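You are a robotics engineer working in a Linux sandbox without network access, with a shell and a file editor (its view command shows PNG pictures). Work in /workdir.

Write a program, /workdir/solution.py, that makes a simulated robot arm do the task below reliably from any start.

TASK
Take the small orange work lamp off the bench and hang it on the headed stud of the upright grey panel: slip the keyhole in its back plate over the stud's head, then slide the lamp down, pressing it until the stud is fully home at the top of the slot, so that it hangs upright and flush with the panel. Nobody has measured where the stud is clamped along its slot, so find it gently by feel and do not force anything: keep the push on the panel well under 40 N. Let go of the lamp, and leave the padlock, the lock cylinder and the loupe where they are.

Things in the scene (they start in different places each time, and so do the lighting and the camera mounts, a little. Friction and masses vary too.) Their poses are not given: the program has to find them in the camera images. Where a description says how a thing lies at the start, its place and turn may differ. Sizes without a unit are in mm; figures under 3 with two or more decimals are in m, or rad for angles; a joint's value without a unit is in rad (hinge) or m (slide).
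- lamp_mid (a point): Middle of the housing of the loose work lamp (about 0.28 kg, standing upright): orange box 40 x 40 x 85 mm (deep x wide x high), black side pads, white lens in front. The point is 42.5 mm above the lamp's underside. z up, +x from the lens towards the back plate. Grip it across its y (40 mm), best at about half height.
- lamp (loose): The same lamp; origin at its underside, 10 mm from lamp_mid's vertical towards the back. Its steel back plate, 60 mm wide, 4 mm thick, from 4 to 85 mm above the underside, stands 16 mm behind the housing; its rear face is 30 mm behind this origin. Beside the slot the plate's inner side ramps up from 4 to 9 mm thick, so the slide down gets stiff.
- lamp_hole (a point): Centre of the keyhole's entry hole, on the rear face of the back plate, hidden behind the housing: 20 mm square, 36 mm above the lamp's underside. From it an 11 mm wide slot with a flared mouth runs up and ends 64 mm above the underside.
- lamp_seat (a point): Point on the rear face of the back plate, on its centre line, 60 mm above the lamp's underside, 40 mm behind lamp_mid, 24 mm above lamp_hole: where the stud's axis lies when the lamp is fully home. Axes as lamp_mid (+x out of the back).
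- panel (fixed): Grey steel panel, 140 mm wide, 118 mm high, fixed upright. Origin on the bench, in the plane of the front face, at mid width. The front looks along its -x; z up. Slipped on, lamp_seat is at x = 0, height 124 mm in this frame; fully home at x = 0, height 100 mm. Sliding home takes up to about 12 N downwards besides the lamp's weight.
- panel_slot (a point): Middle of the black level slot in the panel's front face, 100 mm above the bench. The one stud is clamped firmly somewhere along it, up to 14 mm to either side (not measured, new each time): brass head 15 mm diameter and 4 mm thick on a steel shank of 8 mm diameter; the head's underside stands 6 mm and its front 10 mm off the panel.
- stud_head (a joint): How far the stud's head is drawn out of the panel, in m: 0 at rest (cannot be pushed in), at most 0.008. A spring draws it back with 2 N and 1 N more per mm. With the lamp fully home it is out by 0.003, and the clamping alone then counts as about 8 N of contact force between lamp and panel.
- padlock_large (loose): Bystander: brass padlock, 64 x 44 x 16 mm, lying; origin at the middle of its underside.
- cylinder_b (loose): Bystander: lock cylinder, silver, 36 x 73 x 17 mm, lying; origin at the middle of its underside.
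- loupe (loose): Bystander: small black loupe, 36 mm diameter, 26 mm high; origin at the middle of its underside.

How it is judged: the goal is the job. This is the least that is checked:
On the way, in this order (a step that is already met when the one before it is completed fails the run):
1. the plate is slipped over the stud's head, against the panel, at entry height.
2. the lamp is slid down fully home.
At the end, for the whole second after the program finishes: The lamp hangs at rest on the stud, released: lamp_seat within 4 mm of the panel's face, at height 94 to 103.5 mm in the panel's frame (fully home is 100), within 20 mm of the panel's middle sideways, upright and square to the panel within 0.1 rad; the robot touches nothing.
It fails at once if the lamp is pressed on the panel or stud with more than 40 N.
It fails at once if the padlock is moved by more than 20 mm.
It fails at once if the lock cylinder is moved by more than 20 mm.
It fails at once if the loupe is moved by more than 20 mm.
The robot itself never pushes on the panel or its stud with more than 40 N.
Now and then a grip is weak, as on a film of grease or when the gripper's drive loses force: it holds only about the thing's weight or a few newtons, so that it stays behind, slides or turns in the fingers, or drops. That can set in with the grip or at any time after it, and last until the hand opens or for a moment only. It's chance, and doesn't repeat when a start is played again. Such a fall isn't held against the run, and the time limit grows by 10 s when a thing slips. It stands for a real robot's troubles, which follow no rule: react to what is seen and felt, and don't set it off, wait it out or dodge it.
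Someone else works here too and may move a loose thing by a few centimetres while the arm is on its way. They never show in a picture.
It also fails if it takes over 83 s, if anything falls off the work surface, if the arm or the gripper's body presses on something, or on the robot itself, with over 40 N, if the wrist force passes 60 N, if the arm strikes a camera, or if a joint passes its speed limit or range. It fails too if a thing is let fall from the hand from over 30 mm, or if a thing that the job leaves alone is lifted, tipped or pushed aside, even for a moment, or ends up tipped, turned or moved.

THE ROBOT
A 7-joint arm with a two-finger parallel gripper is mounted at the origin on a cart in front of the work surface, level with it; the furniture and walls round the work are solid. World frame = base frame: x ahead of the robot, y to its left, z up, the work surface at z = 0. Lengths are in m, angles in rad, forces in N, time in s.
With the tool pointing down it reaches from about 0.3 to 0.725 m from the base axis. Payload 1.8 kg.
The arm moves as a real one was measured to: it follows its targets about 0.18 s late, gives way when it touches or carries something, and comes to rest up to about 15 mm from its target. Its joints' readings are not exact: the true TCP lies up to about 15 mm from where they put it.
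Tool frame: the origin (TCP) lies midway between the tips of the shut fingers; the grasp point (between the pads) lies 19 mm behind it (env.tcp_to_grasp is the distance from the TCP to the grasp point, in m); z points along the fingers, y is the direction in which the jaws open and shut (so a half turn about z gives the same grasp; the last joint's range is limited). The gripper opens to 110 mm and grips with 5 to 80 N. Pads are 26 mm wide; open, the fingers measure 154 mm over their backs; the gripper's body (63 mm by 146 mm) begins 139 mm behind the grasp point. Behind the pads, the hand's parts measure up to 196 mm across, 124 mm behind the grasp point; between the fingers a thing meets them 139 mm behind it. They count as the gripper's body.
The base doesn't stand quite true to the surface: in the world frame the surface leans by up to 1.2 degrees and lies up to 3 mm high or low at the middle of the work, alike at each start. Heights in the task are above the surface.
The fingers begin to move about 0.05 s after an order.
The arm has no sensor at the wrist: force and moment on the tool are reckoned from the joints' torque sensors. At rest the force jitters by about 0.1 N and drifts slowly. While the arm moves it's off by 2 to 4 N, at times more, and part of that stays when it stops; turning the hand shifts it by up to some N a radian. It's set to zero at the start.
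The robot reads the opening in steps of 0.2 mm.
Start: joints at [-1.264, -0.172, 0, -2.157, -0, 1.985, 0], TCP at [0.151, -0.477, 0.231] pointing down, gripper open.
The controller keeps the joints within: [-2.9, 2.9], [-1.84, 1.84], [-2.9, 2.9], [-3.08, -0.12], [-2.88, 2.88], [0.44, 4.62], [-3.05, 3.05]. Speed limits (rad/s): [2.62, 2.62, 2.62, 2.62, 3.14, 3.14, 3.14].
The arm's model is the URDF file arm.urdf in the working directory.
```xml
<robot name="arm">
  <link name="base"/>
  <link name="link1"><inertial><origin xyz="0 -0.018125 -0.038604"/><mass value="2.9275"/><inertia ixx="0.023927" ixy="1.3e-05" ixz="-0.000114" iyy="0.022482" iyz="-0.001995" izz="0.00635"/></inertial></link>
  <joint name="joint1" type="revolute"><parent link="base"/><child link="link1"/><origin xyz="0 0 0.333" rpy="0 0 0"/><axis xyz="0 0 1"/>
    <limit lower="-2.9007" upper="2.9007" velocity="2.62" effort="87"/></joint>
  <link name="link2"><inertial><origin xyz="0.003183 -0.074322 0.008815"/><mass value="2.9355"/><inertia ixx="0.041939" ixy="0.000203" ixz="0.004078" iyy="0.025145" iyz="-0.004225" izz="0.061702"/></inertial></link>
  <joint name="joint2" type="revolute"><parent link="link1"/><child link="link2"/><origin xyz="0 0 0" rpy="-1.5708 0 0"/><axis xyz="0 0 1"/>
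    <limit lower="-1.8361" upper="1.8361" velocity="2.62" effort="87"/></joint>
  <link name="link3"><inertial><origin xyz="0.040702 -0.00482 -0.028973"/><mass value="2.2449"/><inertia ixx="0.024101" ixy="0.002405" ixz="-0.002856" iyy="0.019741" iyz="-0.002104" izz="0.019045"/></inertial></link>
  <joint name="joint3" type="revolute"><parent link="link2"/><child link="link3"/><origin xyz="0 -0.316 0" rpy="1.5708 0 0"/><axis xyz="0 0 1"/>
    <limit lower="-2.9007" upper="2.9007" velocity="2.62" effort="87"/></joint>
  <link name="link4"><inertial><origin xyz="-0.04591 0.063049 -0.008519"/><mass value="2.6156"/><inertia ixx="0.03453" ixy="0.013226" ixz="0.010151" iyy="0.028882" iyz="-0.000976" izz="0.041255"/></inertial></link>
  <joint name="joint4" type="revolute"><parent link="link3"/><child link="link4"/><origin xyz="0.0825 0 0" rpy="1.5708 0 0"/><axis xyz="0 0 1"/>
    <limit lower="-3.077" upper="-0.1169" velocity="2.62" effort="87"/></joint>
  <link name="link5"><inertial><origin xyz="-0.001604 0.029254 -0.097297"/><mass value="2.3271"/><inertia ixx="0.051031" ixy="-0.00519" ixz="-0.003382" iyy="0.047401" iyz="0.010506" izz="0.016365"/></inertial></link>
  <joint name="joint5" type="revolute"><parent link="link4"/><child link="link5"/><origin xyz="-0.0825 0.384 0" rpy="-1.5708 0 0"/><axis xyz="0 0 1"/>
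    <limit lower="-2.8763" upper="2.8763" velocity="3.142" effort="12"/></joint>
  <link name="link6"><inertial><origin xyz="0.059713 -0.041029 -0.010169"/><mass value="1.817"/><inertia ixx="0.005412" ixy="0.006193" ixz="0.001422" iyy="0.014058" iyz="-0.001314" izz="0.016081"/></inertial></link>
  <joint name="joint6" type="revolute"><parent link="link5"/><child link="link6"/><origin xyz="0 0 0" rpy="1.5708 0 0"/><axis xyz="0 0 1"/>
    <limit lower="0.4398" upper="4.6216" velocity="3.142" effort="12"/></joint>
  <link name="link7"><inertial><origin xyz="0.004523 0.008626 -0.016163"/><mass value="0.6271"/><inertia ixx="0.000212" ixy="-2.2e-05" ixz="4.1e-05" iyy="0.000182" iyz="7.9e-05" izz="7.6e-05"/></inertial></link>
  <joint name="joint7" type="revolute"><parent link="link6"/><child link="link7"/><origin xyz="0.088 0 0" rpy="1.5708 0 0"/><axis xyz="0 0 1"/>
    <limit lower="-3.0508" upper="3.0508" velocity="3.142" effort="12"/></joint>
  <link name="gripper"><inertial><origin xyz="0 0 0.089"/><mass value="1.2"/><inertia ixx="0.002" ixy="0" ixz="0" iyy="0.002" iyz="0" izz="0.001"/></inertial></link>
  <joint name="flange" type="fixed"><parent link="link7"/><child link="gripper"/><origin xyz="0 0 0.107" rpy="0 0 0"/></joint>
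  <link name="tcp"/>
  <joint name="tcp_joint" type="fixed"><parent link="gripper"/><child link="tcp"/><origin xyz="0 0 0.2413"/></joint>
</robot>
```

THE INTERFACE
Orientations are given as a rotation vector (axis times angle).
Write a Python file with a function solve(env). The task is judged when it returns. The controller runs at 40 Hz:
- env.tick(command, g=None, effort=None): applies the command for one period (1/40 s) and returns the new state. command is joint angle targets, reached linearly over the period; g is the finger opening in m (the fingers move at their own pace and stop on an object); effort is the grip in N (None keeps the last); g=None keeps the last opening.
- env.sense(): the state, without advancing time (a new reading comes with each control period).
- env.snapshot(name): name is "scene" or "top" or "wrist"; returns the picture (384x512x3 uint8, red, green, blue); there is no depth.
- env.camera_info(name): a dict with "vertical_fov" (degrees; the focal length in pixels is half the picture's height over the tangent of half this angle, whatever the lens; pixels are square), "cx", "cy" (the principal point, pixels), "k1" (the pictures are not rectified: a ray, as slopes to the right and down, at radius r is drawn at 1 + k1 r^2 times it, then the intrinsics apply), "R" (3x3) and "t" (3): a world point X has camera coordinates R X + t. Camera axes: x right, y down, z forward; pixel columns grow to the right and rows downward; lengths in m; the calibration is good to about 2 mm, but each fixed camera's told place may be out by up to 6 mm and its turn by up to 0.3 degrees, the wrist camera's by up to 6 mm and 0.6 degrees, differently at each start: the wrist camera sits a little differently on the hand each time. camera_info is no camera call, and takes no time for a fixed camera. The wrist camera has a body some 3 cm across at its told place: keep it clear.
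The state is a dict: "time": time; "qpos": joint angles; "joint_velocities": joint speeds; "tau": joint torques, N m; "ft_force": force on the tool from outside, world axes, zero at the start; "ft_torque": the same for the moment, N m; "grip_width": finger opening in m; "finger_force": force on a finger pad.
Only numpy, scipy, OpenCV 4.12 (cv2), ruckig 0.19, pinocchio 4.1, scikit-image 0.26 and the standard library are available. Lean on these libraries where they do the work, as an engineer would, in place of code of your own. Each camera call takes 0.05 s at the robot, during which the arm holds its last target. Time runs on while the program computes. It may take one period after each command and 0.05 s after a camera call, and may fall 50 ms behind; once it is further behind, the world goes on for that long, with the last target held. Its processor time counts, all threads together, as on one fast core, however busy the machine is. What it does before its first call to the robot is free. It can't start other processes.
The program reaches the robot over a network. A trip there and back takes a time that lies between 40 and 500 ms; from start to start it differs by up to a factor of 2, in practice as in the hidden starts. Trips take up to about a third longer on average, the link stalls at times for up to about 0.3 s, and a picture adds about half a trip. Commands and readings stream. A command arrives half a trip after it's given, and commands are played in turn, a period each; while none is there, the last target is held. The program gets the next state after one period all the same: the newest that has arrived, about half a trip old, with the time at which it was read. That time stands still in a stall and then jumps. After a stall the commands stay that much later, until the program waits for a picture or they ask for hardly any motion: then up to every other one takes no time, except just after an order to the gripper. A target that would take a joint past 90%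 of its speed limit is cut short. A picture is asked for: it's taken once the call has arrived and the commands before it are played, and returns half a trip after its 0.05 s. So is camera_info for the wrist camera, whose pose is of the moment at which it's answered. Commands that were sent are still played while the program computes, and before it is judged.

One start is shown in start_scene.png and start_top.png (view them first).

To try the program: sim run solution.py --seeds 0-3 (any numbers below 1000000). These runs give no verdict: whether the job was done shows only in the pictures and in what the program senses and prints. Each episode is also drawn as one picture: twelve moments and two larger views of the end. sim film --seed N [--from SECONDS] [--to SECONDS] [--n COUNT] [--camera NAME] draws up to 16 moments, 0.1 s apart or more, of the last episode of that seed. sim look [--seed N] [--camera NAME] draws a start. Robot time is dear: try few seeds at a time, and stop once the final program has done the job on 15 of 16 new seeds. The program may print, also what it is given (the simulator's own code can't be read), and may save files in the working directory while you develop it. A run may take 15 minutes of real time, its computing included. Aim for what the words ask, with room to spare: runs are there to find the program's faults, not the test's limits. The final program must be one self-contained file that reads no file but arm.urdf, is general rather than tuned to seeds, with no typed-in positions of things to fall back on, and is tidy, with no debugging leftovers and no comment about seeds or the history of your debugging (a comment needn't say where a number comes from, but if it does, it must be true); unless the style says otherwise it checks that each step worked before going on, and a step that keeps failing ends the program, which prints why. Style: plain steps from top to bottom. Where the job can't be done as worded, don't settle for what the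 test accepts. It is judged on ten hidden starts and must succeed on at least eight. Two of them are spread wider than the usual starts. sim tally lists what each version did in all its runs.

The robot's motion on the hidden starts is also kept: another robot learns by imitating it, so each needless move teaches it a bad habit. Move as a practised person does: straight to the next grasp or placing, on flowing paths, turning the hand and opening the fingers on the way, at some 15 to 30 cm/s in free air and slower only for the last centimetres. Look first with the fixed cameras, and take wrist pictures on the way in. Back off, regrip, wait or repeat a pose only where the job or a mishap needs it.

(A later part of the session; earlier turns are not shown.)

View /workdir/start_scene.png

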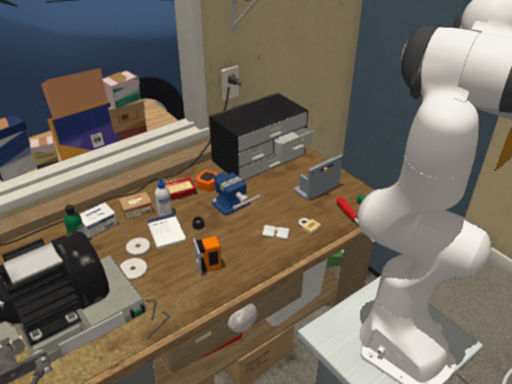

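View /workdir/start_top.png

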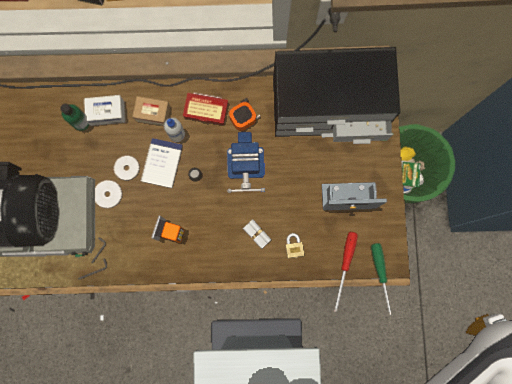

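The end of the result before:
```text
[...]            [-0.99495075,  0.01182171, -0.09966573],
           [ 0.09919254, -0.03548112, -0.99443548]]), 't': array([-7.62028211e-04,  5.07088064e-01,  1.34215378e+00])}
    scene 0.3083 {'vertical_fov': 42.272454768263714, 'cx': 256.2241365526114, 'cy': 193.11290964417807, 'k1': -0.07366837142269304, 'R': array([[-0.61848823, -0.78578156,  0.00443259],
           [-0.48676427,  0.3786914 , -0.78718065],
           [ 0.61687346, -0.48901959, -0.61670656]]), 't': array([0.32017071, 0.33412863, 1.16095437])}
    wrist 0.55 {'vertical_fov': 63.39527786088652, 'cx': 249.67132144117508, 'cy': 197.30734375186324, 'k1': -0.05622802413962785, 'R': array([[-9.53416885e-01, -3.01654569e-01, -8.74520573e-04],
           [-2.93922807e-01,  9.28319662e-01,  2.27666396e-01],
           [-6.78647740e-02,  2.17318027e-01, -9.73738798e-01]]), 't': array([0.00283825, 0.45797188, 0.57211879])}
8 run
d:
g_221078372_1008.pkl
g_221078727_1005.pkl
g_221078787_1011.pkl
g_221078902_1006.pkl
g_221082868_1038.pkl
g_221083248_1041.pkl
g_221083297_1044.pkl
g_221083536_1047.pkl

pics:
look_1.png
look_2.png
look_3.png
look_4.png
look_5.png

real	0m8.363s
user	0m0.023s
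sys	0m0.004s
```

```bash
cd /workdir; cat > m1.py <<'E'
import pickle,glob,cv2,numpy as np
fs=sorted(glob.glob('d/g_*'))
D=[pickle.load(open(f,'rb')) for f in fs]
T=[cv2.resize(d['top'][0][110:300,80:420],None,fx=2.5,fy=2.5,interpolation=cv2.INTER_CUBIC) for d in D]
cv2.imwrite('t.png',np.vstack([np.hstack(T[i:i+2]) for i in range(0,8,2)])[...,::-1])
T=[cv2.resize(d['scene'][0][120:310,120:400],None,fx=3,fy=3,interpolation=cv2.INTER_CUBIC) for d in D]
cv2.imwrite('s.png',np.vstack([np.hstack(T[i:i+2]) for i in range(0,8,2)])[...,::-1])
for n in ('top','scene','wrist'):
    c=D[0][n][1]; print(n,-c['R'].T@c['t'])
E
python3 m1.py
```

View /workdir/t.png

View /workdir/s.png

```text
top [0.35678548 0.02468442 1.41774059]
scene [-0.34607156  0.68591045  0.98913488]
wrist [ 0.17614324 -0.54861456  0.45283083]
```

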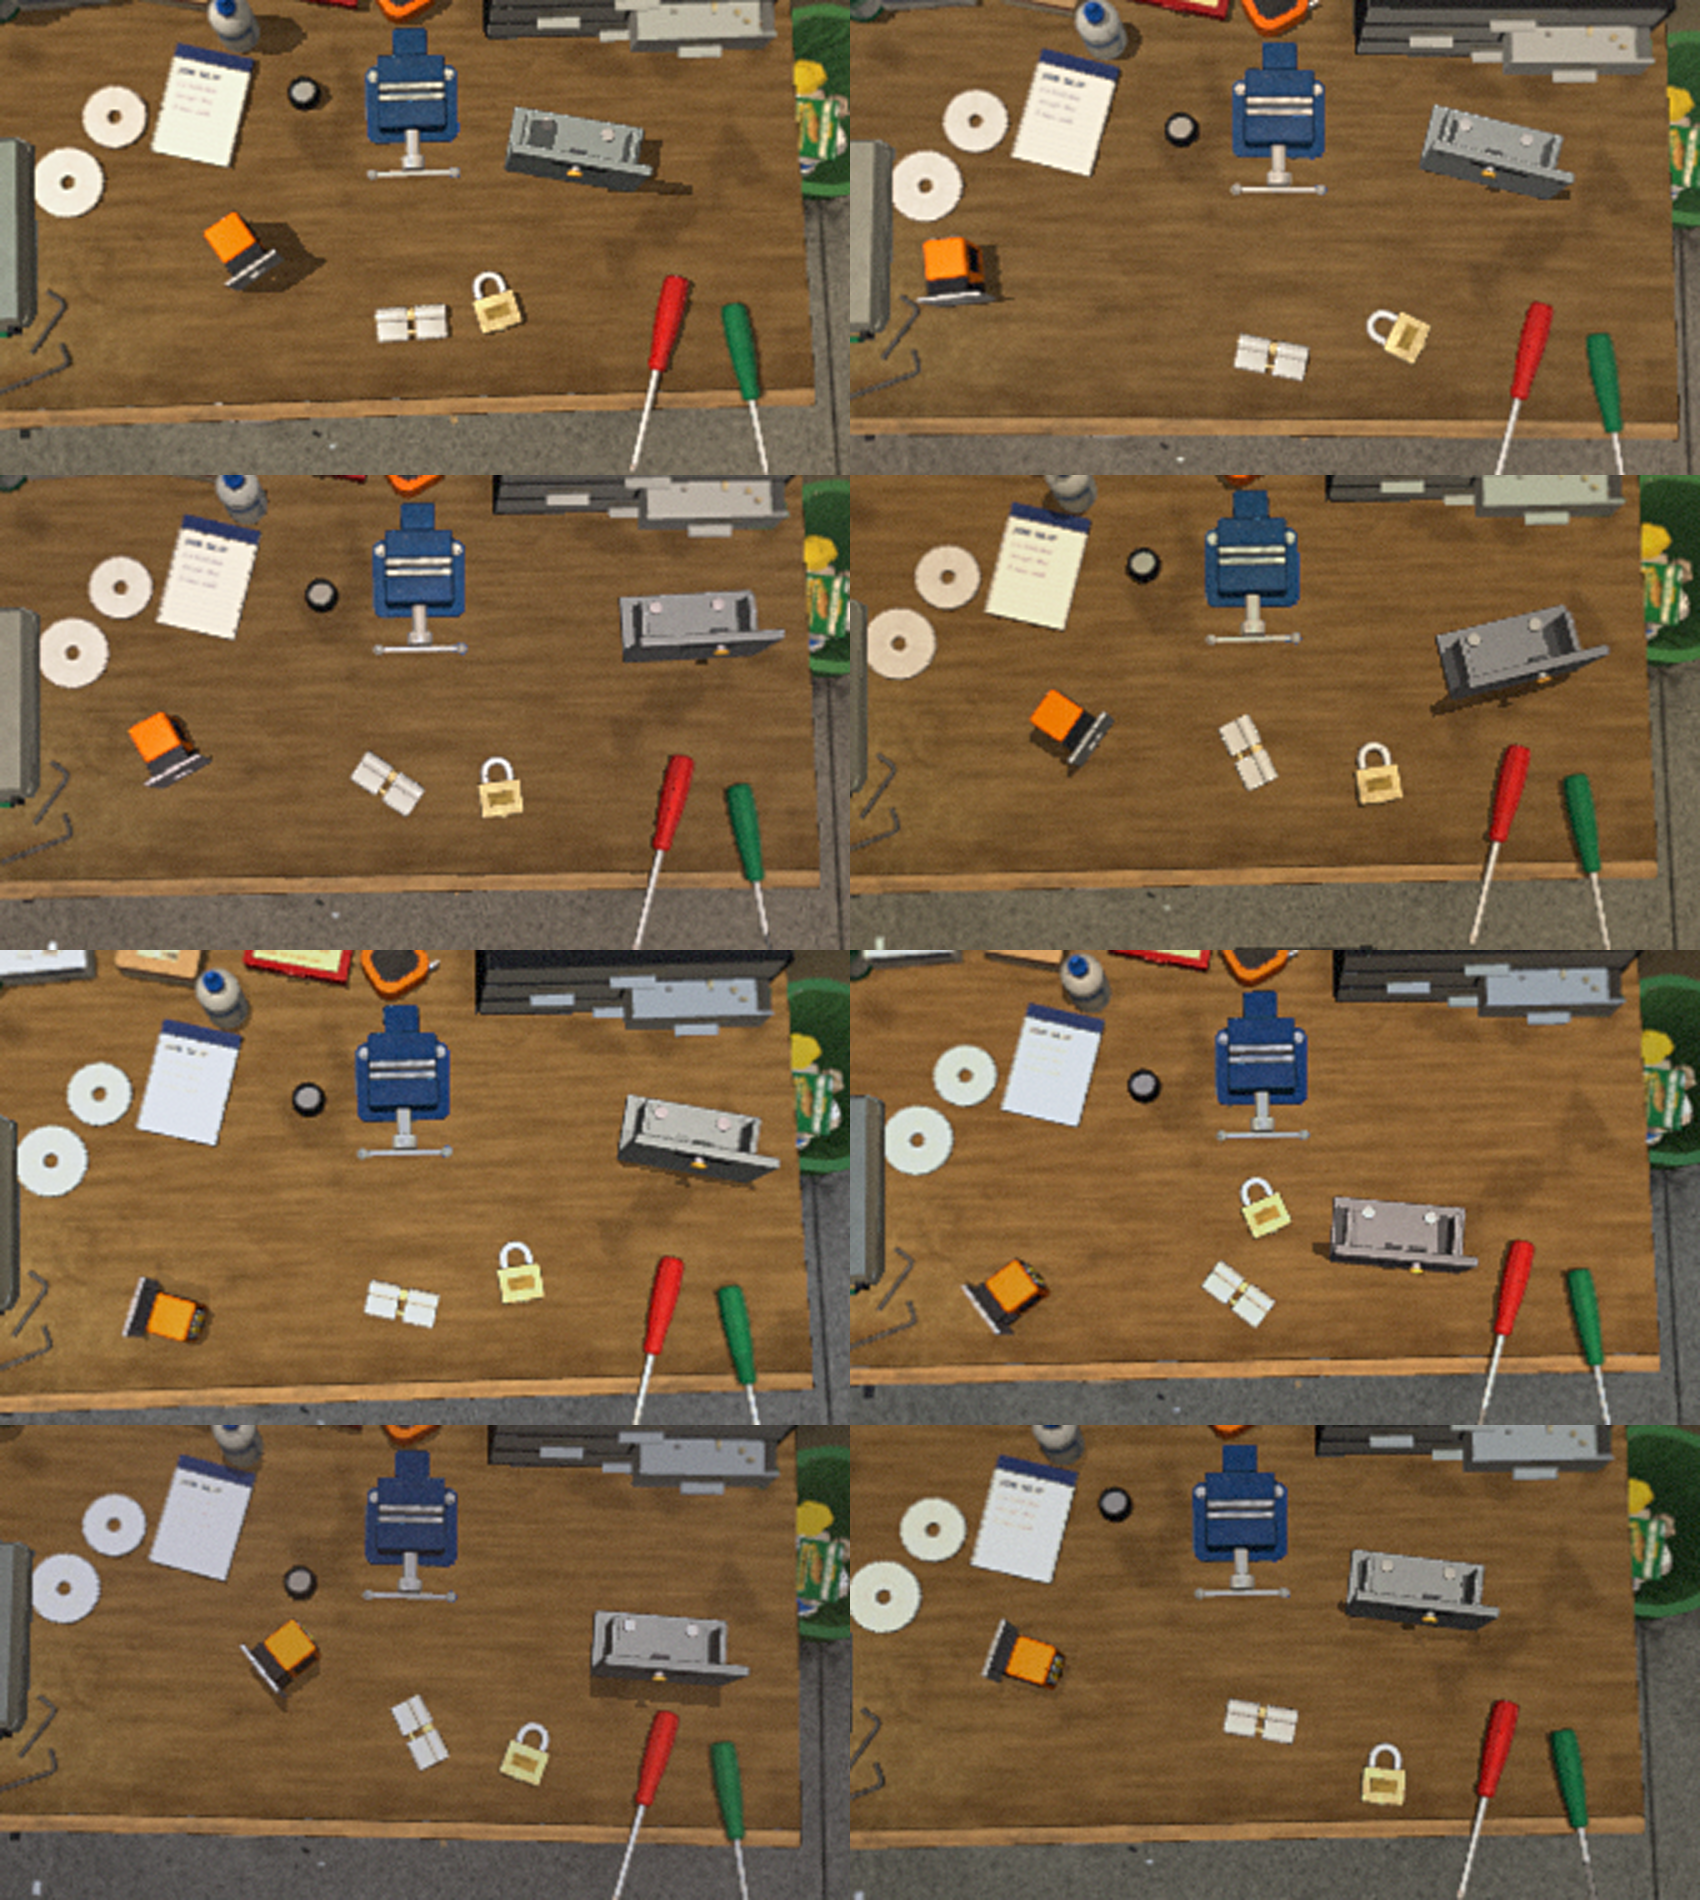

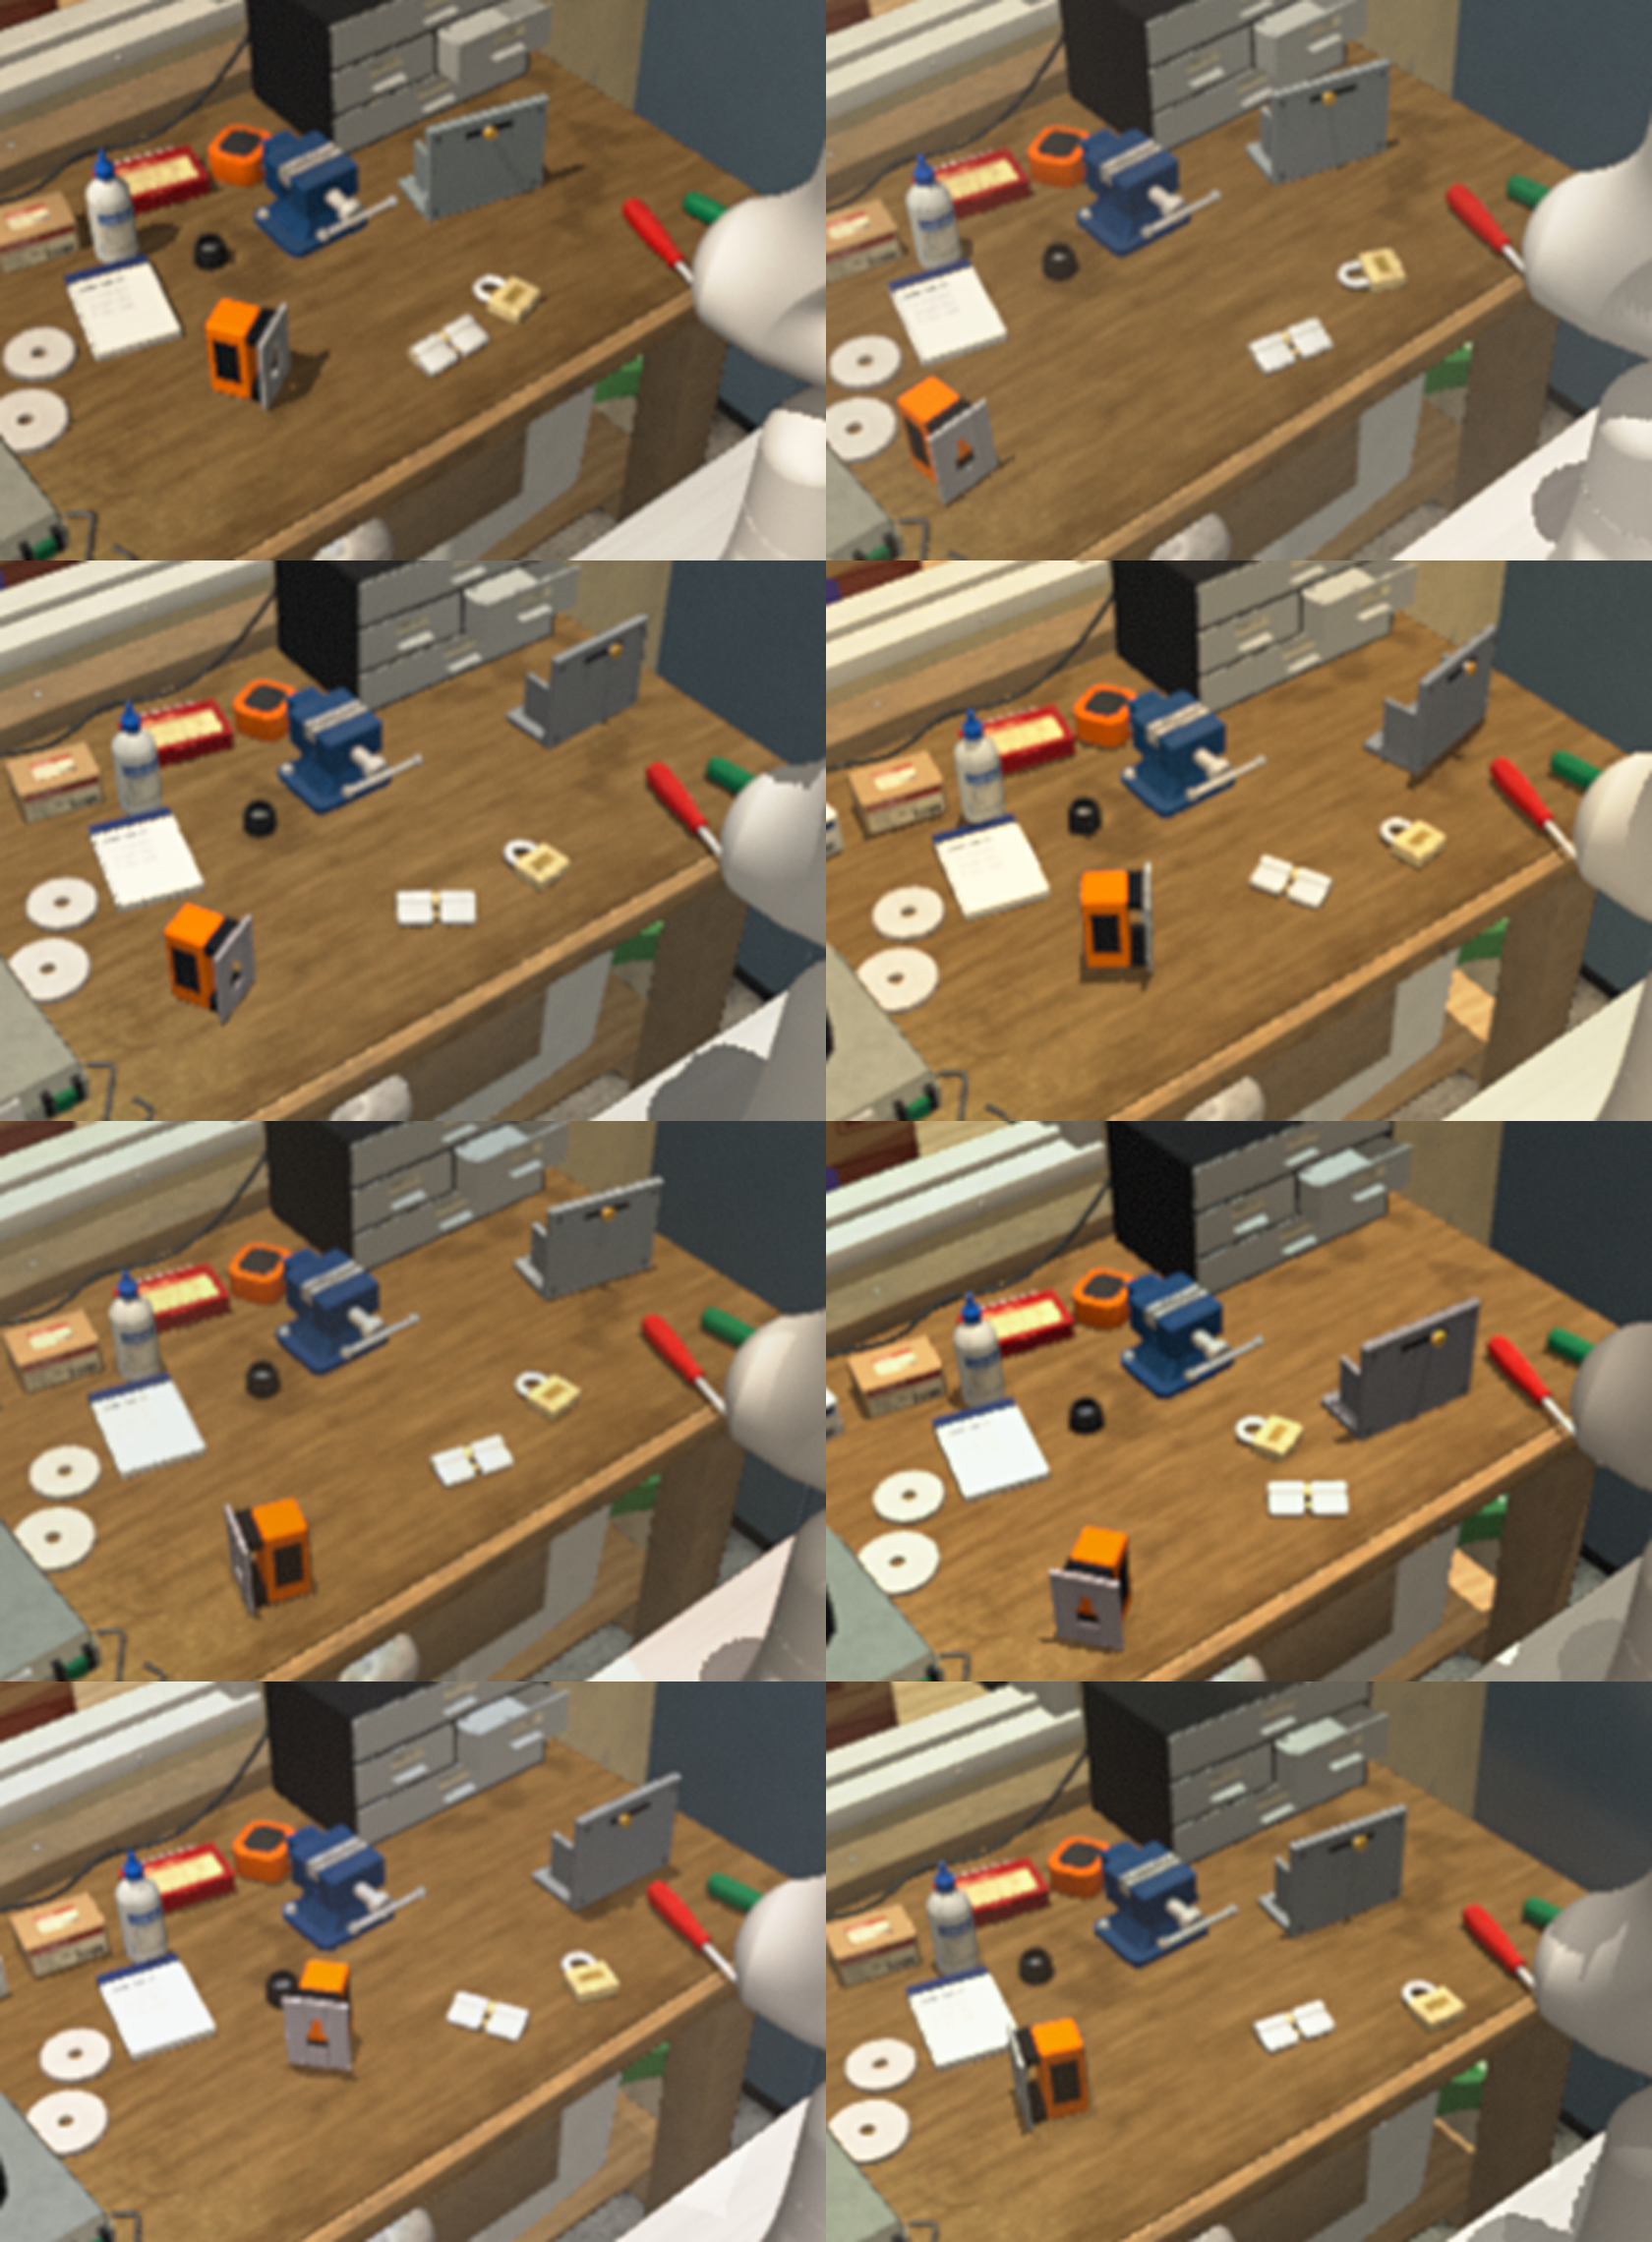

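```bash
cd /workdir; cat > m2.py <<'E'
import pickle,glob,cv2,numpy as np
fs=sorted(glob.glob('d/g_*'))
D=[pickle.load(open(f,'rb')) for f in fs]
def ray(c,uv):
    f=192/np.tan(np.radians(c['vertical_fov'])/2); d=(np.array(uv,float)-[c['cx'],c['cy']])/f; p=d.copy()
    for _ in range(6): p=d/(1+c['k1']*(p@p))
    return -c['R'].T@c['t'], c['R'].T@np.r_[p,1]
def hit(c,uv,z):
    o,d=ray(c,uv); return o+d*(z-o[2])/d[2]
L=[(230,237),(948,258),(152,735),(1056,714),(173,1318),(1012,1284),(290,1645),(1030,1660)]
S=[(574,173),(1489,173),(722,651),(1543,678),(699,1164),(1416,1269),(659,1677),(1430,1618)]
for i,d in enumerate(D):
    c=d['top'][1]
    f=lambda p:((p[0]-850*(i%2))/2.5+80-.3,(p[1]-475*(i//2))/2.5+110-.3)
    print(fs[i],c['t'].round(4),hit(c,f(L[i]),.085).round(3),hit(c,f(S[i]),.1).round(3))
import pinocchio as pin
m=pin.buildModelFromUrdf('arm.urdf');dd=m.createData()
pin.framesForwardKinematics(m,dd,D[0]['s']['qpos']);T=dd.oMf[m.getFrameId('tcp')].homogeneous
c=D[0]['wrist'][1];C=np.eye(4);C[:3,:3]=c['R'];C[:3,3]=c['t']
print(T.round(4));print(np.linalg.inv(C@T).round(4))
E
python3 m2.py
```

```text
d/g_221078372_1008.pkl [0.032  0.5138 1.3685] [0.493 0.204 0.085] [ 0.546 -0.144  0.1  ]
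d/g_221078727_1005.pkl [0.0274 0.5304 1.3407] [0.482 0.341 0.085] [ 0.567 -0.192  0.1  ]
d/g_221078787_1011.pkl [0.0226 0.5105 1.3685] [0.465 0.279 0.085] [ 0.541 -0.29   0.1  ]
d/g_221078902_1006.pkl [0.0207 0.4961 1.349 ] [0.473 0.218 0.085] [ 0.498 -0.26   0.1  ]
d/g_221082868_1038.pkl [0.0238 0.5333 1.3317] [0.387 0.246 0.085] [ 0.52 -0.27  0.1 ]
d/g_221083248_1041.pkl [0.0233 0.5199 1.3618] [0.401 0.268 0.085] [ 0.407 -0.134  0.1  ]
d/g_221083297_1044.pkl [-0.0053  0.5081  1.3691] [0.496 0.132 0.085] [ 0.471 -0.237  0.1  ]
d/g_221083536_1047.pkl [-8.0000e-04  5.0710e-01  1.3422e+00] [0.486 0.224 0.085] [ 0.521 -0.168  0.1  ]
[[ 3.020e-01 -9.533e-01  7.000e-04  1.512e-01]
 [-9.533e-01 -3.020e-01 -2.000e-03 -4.771e-01]
 [ 2.200e-03 -0.000e+00 -1.000e+00  2.322e-01]
 [ 0.000e+00  0.000e+00  0.000e+00  1.000e+00]]
[[-4.000e-04 -9.732e-01 -2.298e-01  7.620e-02]
 [ 1.000e+00 -2.000e-04 -9.000e-04 -2.200e-03]
 [ 9.000e-04 -2.298e-01  9.732e-01 -2.205e-01]
 [ 0.000e+00  0.000e+00  0.000e+00  1.000e+00]]
```

```bash
cd /workdir; cat > probe.py <<'E'
import numpy as np, pickle, pinocchio as pin
from ruckig import Ruckig, InputParameter, OutputParameter, Result
m=pin.buildModelFromUrdf('arm.urdf');dd=m.createData();fid=m.getFrameId('tcp')
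def fk(q):
    pin.framesForwardKinematics(m,dd,q);return dd.oMf[fid].homogeneous.copy()
def rot(y): 
    c,s=np.cos(y),np.sin(y);return np.array([[c,s,0],[s,-c,0],[0,0,-1.]])
def ik(q,p,R):
    q=q.copy()
    for _ in range(4):
        T=fk(q);e=np.r_[p-T[:3,3],pin.log3(R@T[:3,:3].T)]
        J=pin.computeFrameJacobian(m,dd,q,fid,pin.LOCAL_WORLD_ALIGNED)
        J=np.vstack([J,[0,0,1,0,0,0,0]]);q+=np.linalg.solve(J,np.r_[e,-q[2]])
    return q
def solve(env):
    s=env.sense();q=s['qpos'].copy();T=fk(q);x=np.r_[T[:3,3],np.arctan2(T[1,0],T[0,0])]
    log=[];pics=[];tag=['']
    def tick(g=None,e=None):
        nonlocal q
        q=ik(q,x[:3],rot(x[3]));s=env.tick(q,g,e);log.append(dict(s,cmd=q.copy(),x=x.copy(),tag=tag[0]));return s
    def go(t,v=.25,g=None,stop=None):
        nonlocal x
        o=Ruckig(4,.025);i=InputParameter(4);out=OutputParameter(4)
        i.current_position=list(x);i.target_position=list(t);i.max_velocity=[v,v,v,1.5];i.max_acceleration=[.6,.6,.6,3];i.max_jerk=[4,4,4,20]
        while True:
            r=o.update(i,out);out.pass_to_input(i);x=np.array(out.new_position);s=tick(g)
            if r!=Result.Working or (stop and stop(s)):break
    def wait(n,g=None,e=None):
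        for _ in range(n):tick(g,e)
    def pic(n):
        s0=env.sense();im=env.snapshot('wrist');s1=env.sense();c=env.camera_info('wrist');s2=env.sense()
        pics.append((n,im,c,s0,s1,s2))
    L=np.array([.473,.218]);ly=np.radians(-125);S=np.array([.498,-.26]);py=np.radians(18);n=np.array([np.cos(py),np.sin(py)])
    fixed={k:(env.snapshot(k),env.camera_info(k)) for k in('top','scene')}
    tag[0]='a';go([*(S-.16*n),.2,py]);wait(20);pic('panel_far')
    go([*L,.2,ly],g=.08);wait(30);pic('lamp_far')
    go([*L,.12,ly]);wait(30);pic('lamp_near')
    go([*L,.03,ly],v=.1);wait(30);pic('lamp_at')
    tag[0]='close';wait(40,0.,60);pic('gripped')
    tag[0]='lift';go([*L,.1,ly]);wait(30);pic('lifted')
    tag[0]='carry';go([*(S-.12*n),.094,py]);wait(30);pic('p120')
    go([*(S-.07*n),.094,py]);wait(30);pic('p70')
    tag[0]='ramp';x0=x.copy()
    for a in range(3):
        for sg in (1,-1,0):
            t=x0.copy();t[a]+=.01*sg;go(t,v=.01);wait(15)
    tag[0]='push';go([*(S-.07*n),.075,py]);wait(20);f0=env.sense()['ft_force']
    go([*(S+.01*n),.075,py],v=.015,stop=lambda s:np.linalg.norm(s['ft_force']-f0)>14);wait(30);pic('touch')
    go([*(S-.07*n),.094,py],v=.03);wait(20)
    pickle.dump((log,pics,fixed),open('/workdir/d/probe.pkl','wb'))
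E
sim run probe.py --seeds 1
cat > m3.py <<'E'
import pickle,cv2,numpy as np
log,pics,fx=pickle.load(open('d/probe.pkl','rb'))
I=[p[1] for p in pics]
cv2.imwrite('t.png',np.vstack([np.hstack(I[i:i+3]) for i in range(0,9,3)])[...,::-1])
for p in pics: print(p[0],[round(s['time'],3) for s in p[3:]],p[4]['grip_width'],p[4]['finger_force'],p[4]['ft_force'].round(1))
E
python3 m3.py; python3 -c "import matplotlib"
```

View /workdir/t.png

```text
seed 1: ran (45.93 s)
  peaks (forces smoothed over 0.04 s; joint_speed as a share of its limit): {'wrist_N': 16.32, 'joint_speed': 0.57}
seed 1 drawn, picture: /workdir/pics/film_9_1.png
1 run
panel_far [2.475, 2.625, 2.692] 0.11052600000000001 0.0 [ 0.2  6.6 -1.4]
lamp_far [6.142, 6.3, 6.367] 0.08000600000000001 0.0 [-4.7  0.2  0.4]
lamp_near [8.017, 8.167, 8.242] 0.08000600000000001 0.0 [-3.   0.3  1.1]
lamp_at [10.217, 10.375, 10.442] 0.08000600000000001 0.0 [-2.9  0.7  1.6]
gripped [11.442, 11.583, 11.658] 0.038586 30.523667335510254 [-2.5  0.7  0.5]
lifted [13.258, 13.417, 13.483] 0.037714000000000004 59.99794695667788 [-2.7  1.  -2. ]
p120 [16.883, 17.05, 17.117] 0.037714000000000004 59.99796057039475 [ 0.2  5.8 -1.5]
p70 [18.617, 18.775, 18.833] 0.037714000000000004 59.99789003446949 [ 0.6  4.4 -1.7]
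touch [41.483, 41.642, 41.708] 0.037714000000000004 60.05208085079403 [-13.7   2.4   2.7]
Traceback (most recent call last):
  File "<string>", line 1, in <module>
    import matplotlib
ModuleNotFoundError: No module named 'matplotlib'
```

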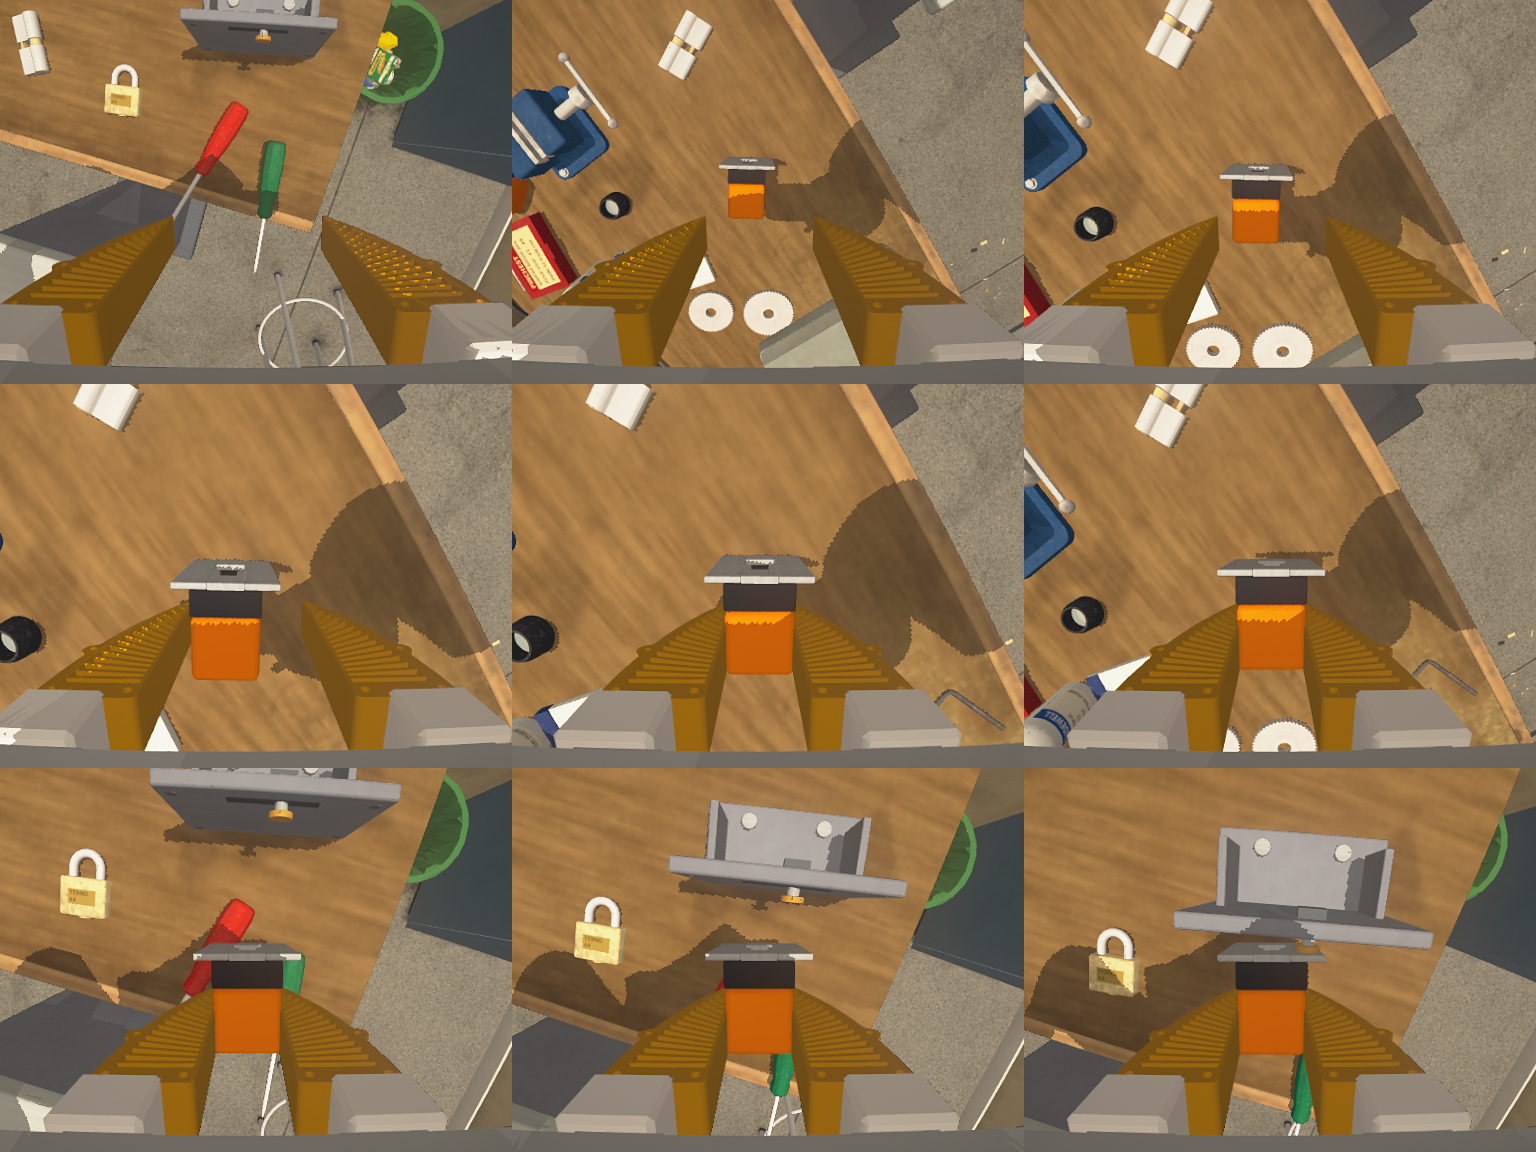

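```bash
cd /workdir; cat > plot.py <<'E'
import cv2,numpy as np
def plot(t,panels,fn,W=1600,H=220):
    out=[];cols=[(0,0,220),(0,150,0),(220,0,0),(0,140,200),(160,0,160),(150,150,0),(0,0,0)]
    for name,Y in panels:
        Y=np.array(Y,float).reshape(len(t),-1);im=np.full((H,W,3),255,np.uint8);lo,hi=np.nanmin(Y),np.nanmax(Y)+1e-9
        X=((np.array(t)-t[0])/(t[-1]-t[0])*(W-70)+60)
        for v in np.linspace(lo,hi,5):
            y=int(H-15-(v-lo)/(hi-lo)*(H-30));cv2.line(im,(60,y),(W,y),(225,)*3);cv2.putText(im,'%.3g'%v,(0,y+4),0,.4,(0,0,0))
        for v in np.arange(np.ceil(t[0]),t[-1]):
            x=int((v-t[0])/(t[-1]-t[0])*(W-70)+60);cv2.line(im,(x,0),(x,H),(225,)*3);cv2.putText(im,'%d'%v,(x,H-2),0,.4,(0,0,0))
        for k in range(Y.shape[1]):
            cv2.polylines(im,[np.c_[X,H-15-(Y[:,k]-lo)/(hi-lo)*(H-30)].astype(np.int32)],False,cols[k%7],1,cv2.LINE_AA)
        cv2.putText(im,name,(70,12),0,.5,(0,0,0));out.append(im)
    cv2.imwrite(fn,np.vstack(out))
E
cat > m3.py <<'E'
import pickle,cv2,numpy as np
from probe import *
from plot import plot
log,pics,fx=pickle.load(open('d/probe.pkl','rb'))
I=[cv2.resize(p[1][y:y+200,x:x+290],None,fx=3,fy=3,interpolation=cv2.INTER_CUBIC) for p,x,y in ((pics[4],110,130),(pics[6],130,0),(pics[7],130,10),(pics[8],130,40))]
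cv2.imwrite('t.png',np.vstack([np.hstack(I[i:i+2]) for i in (0,2)])[...,::-1])
t=[l['time'] for l in log];P=np.array([fk(l['qpos'])[:3,3] for l in log]);X=np.array([l['x'][:3] for l in log])
R=[np.degrees(pin.log3(fk(l['qpos'])[:3,:3]@rot(l['x'][3]).T)) for l in log]
plot(t,[('poserr mm',np.clip((P-X)*1e3,-25,25)),('roterr',np.clip(R,-3,3)),('dq mrad',np.clip([(l['qpos']-l['cmd'])*1e3 for l in log],-40,40)),('F',[l['ft_force'] for l in log]),('M',[l['ft_torque'] for l in log]),('grip',[(l['grip_width']*1e3,l['finger_force']) for l in log]),('pos',np.clip(np.c_[P-X[750],X-X[750]]*1e3,-30,30))],'s.png')
E
python3 m3.py
```

View /workdir/t.png

View /workdir/s.png

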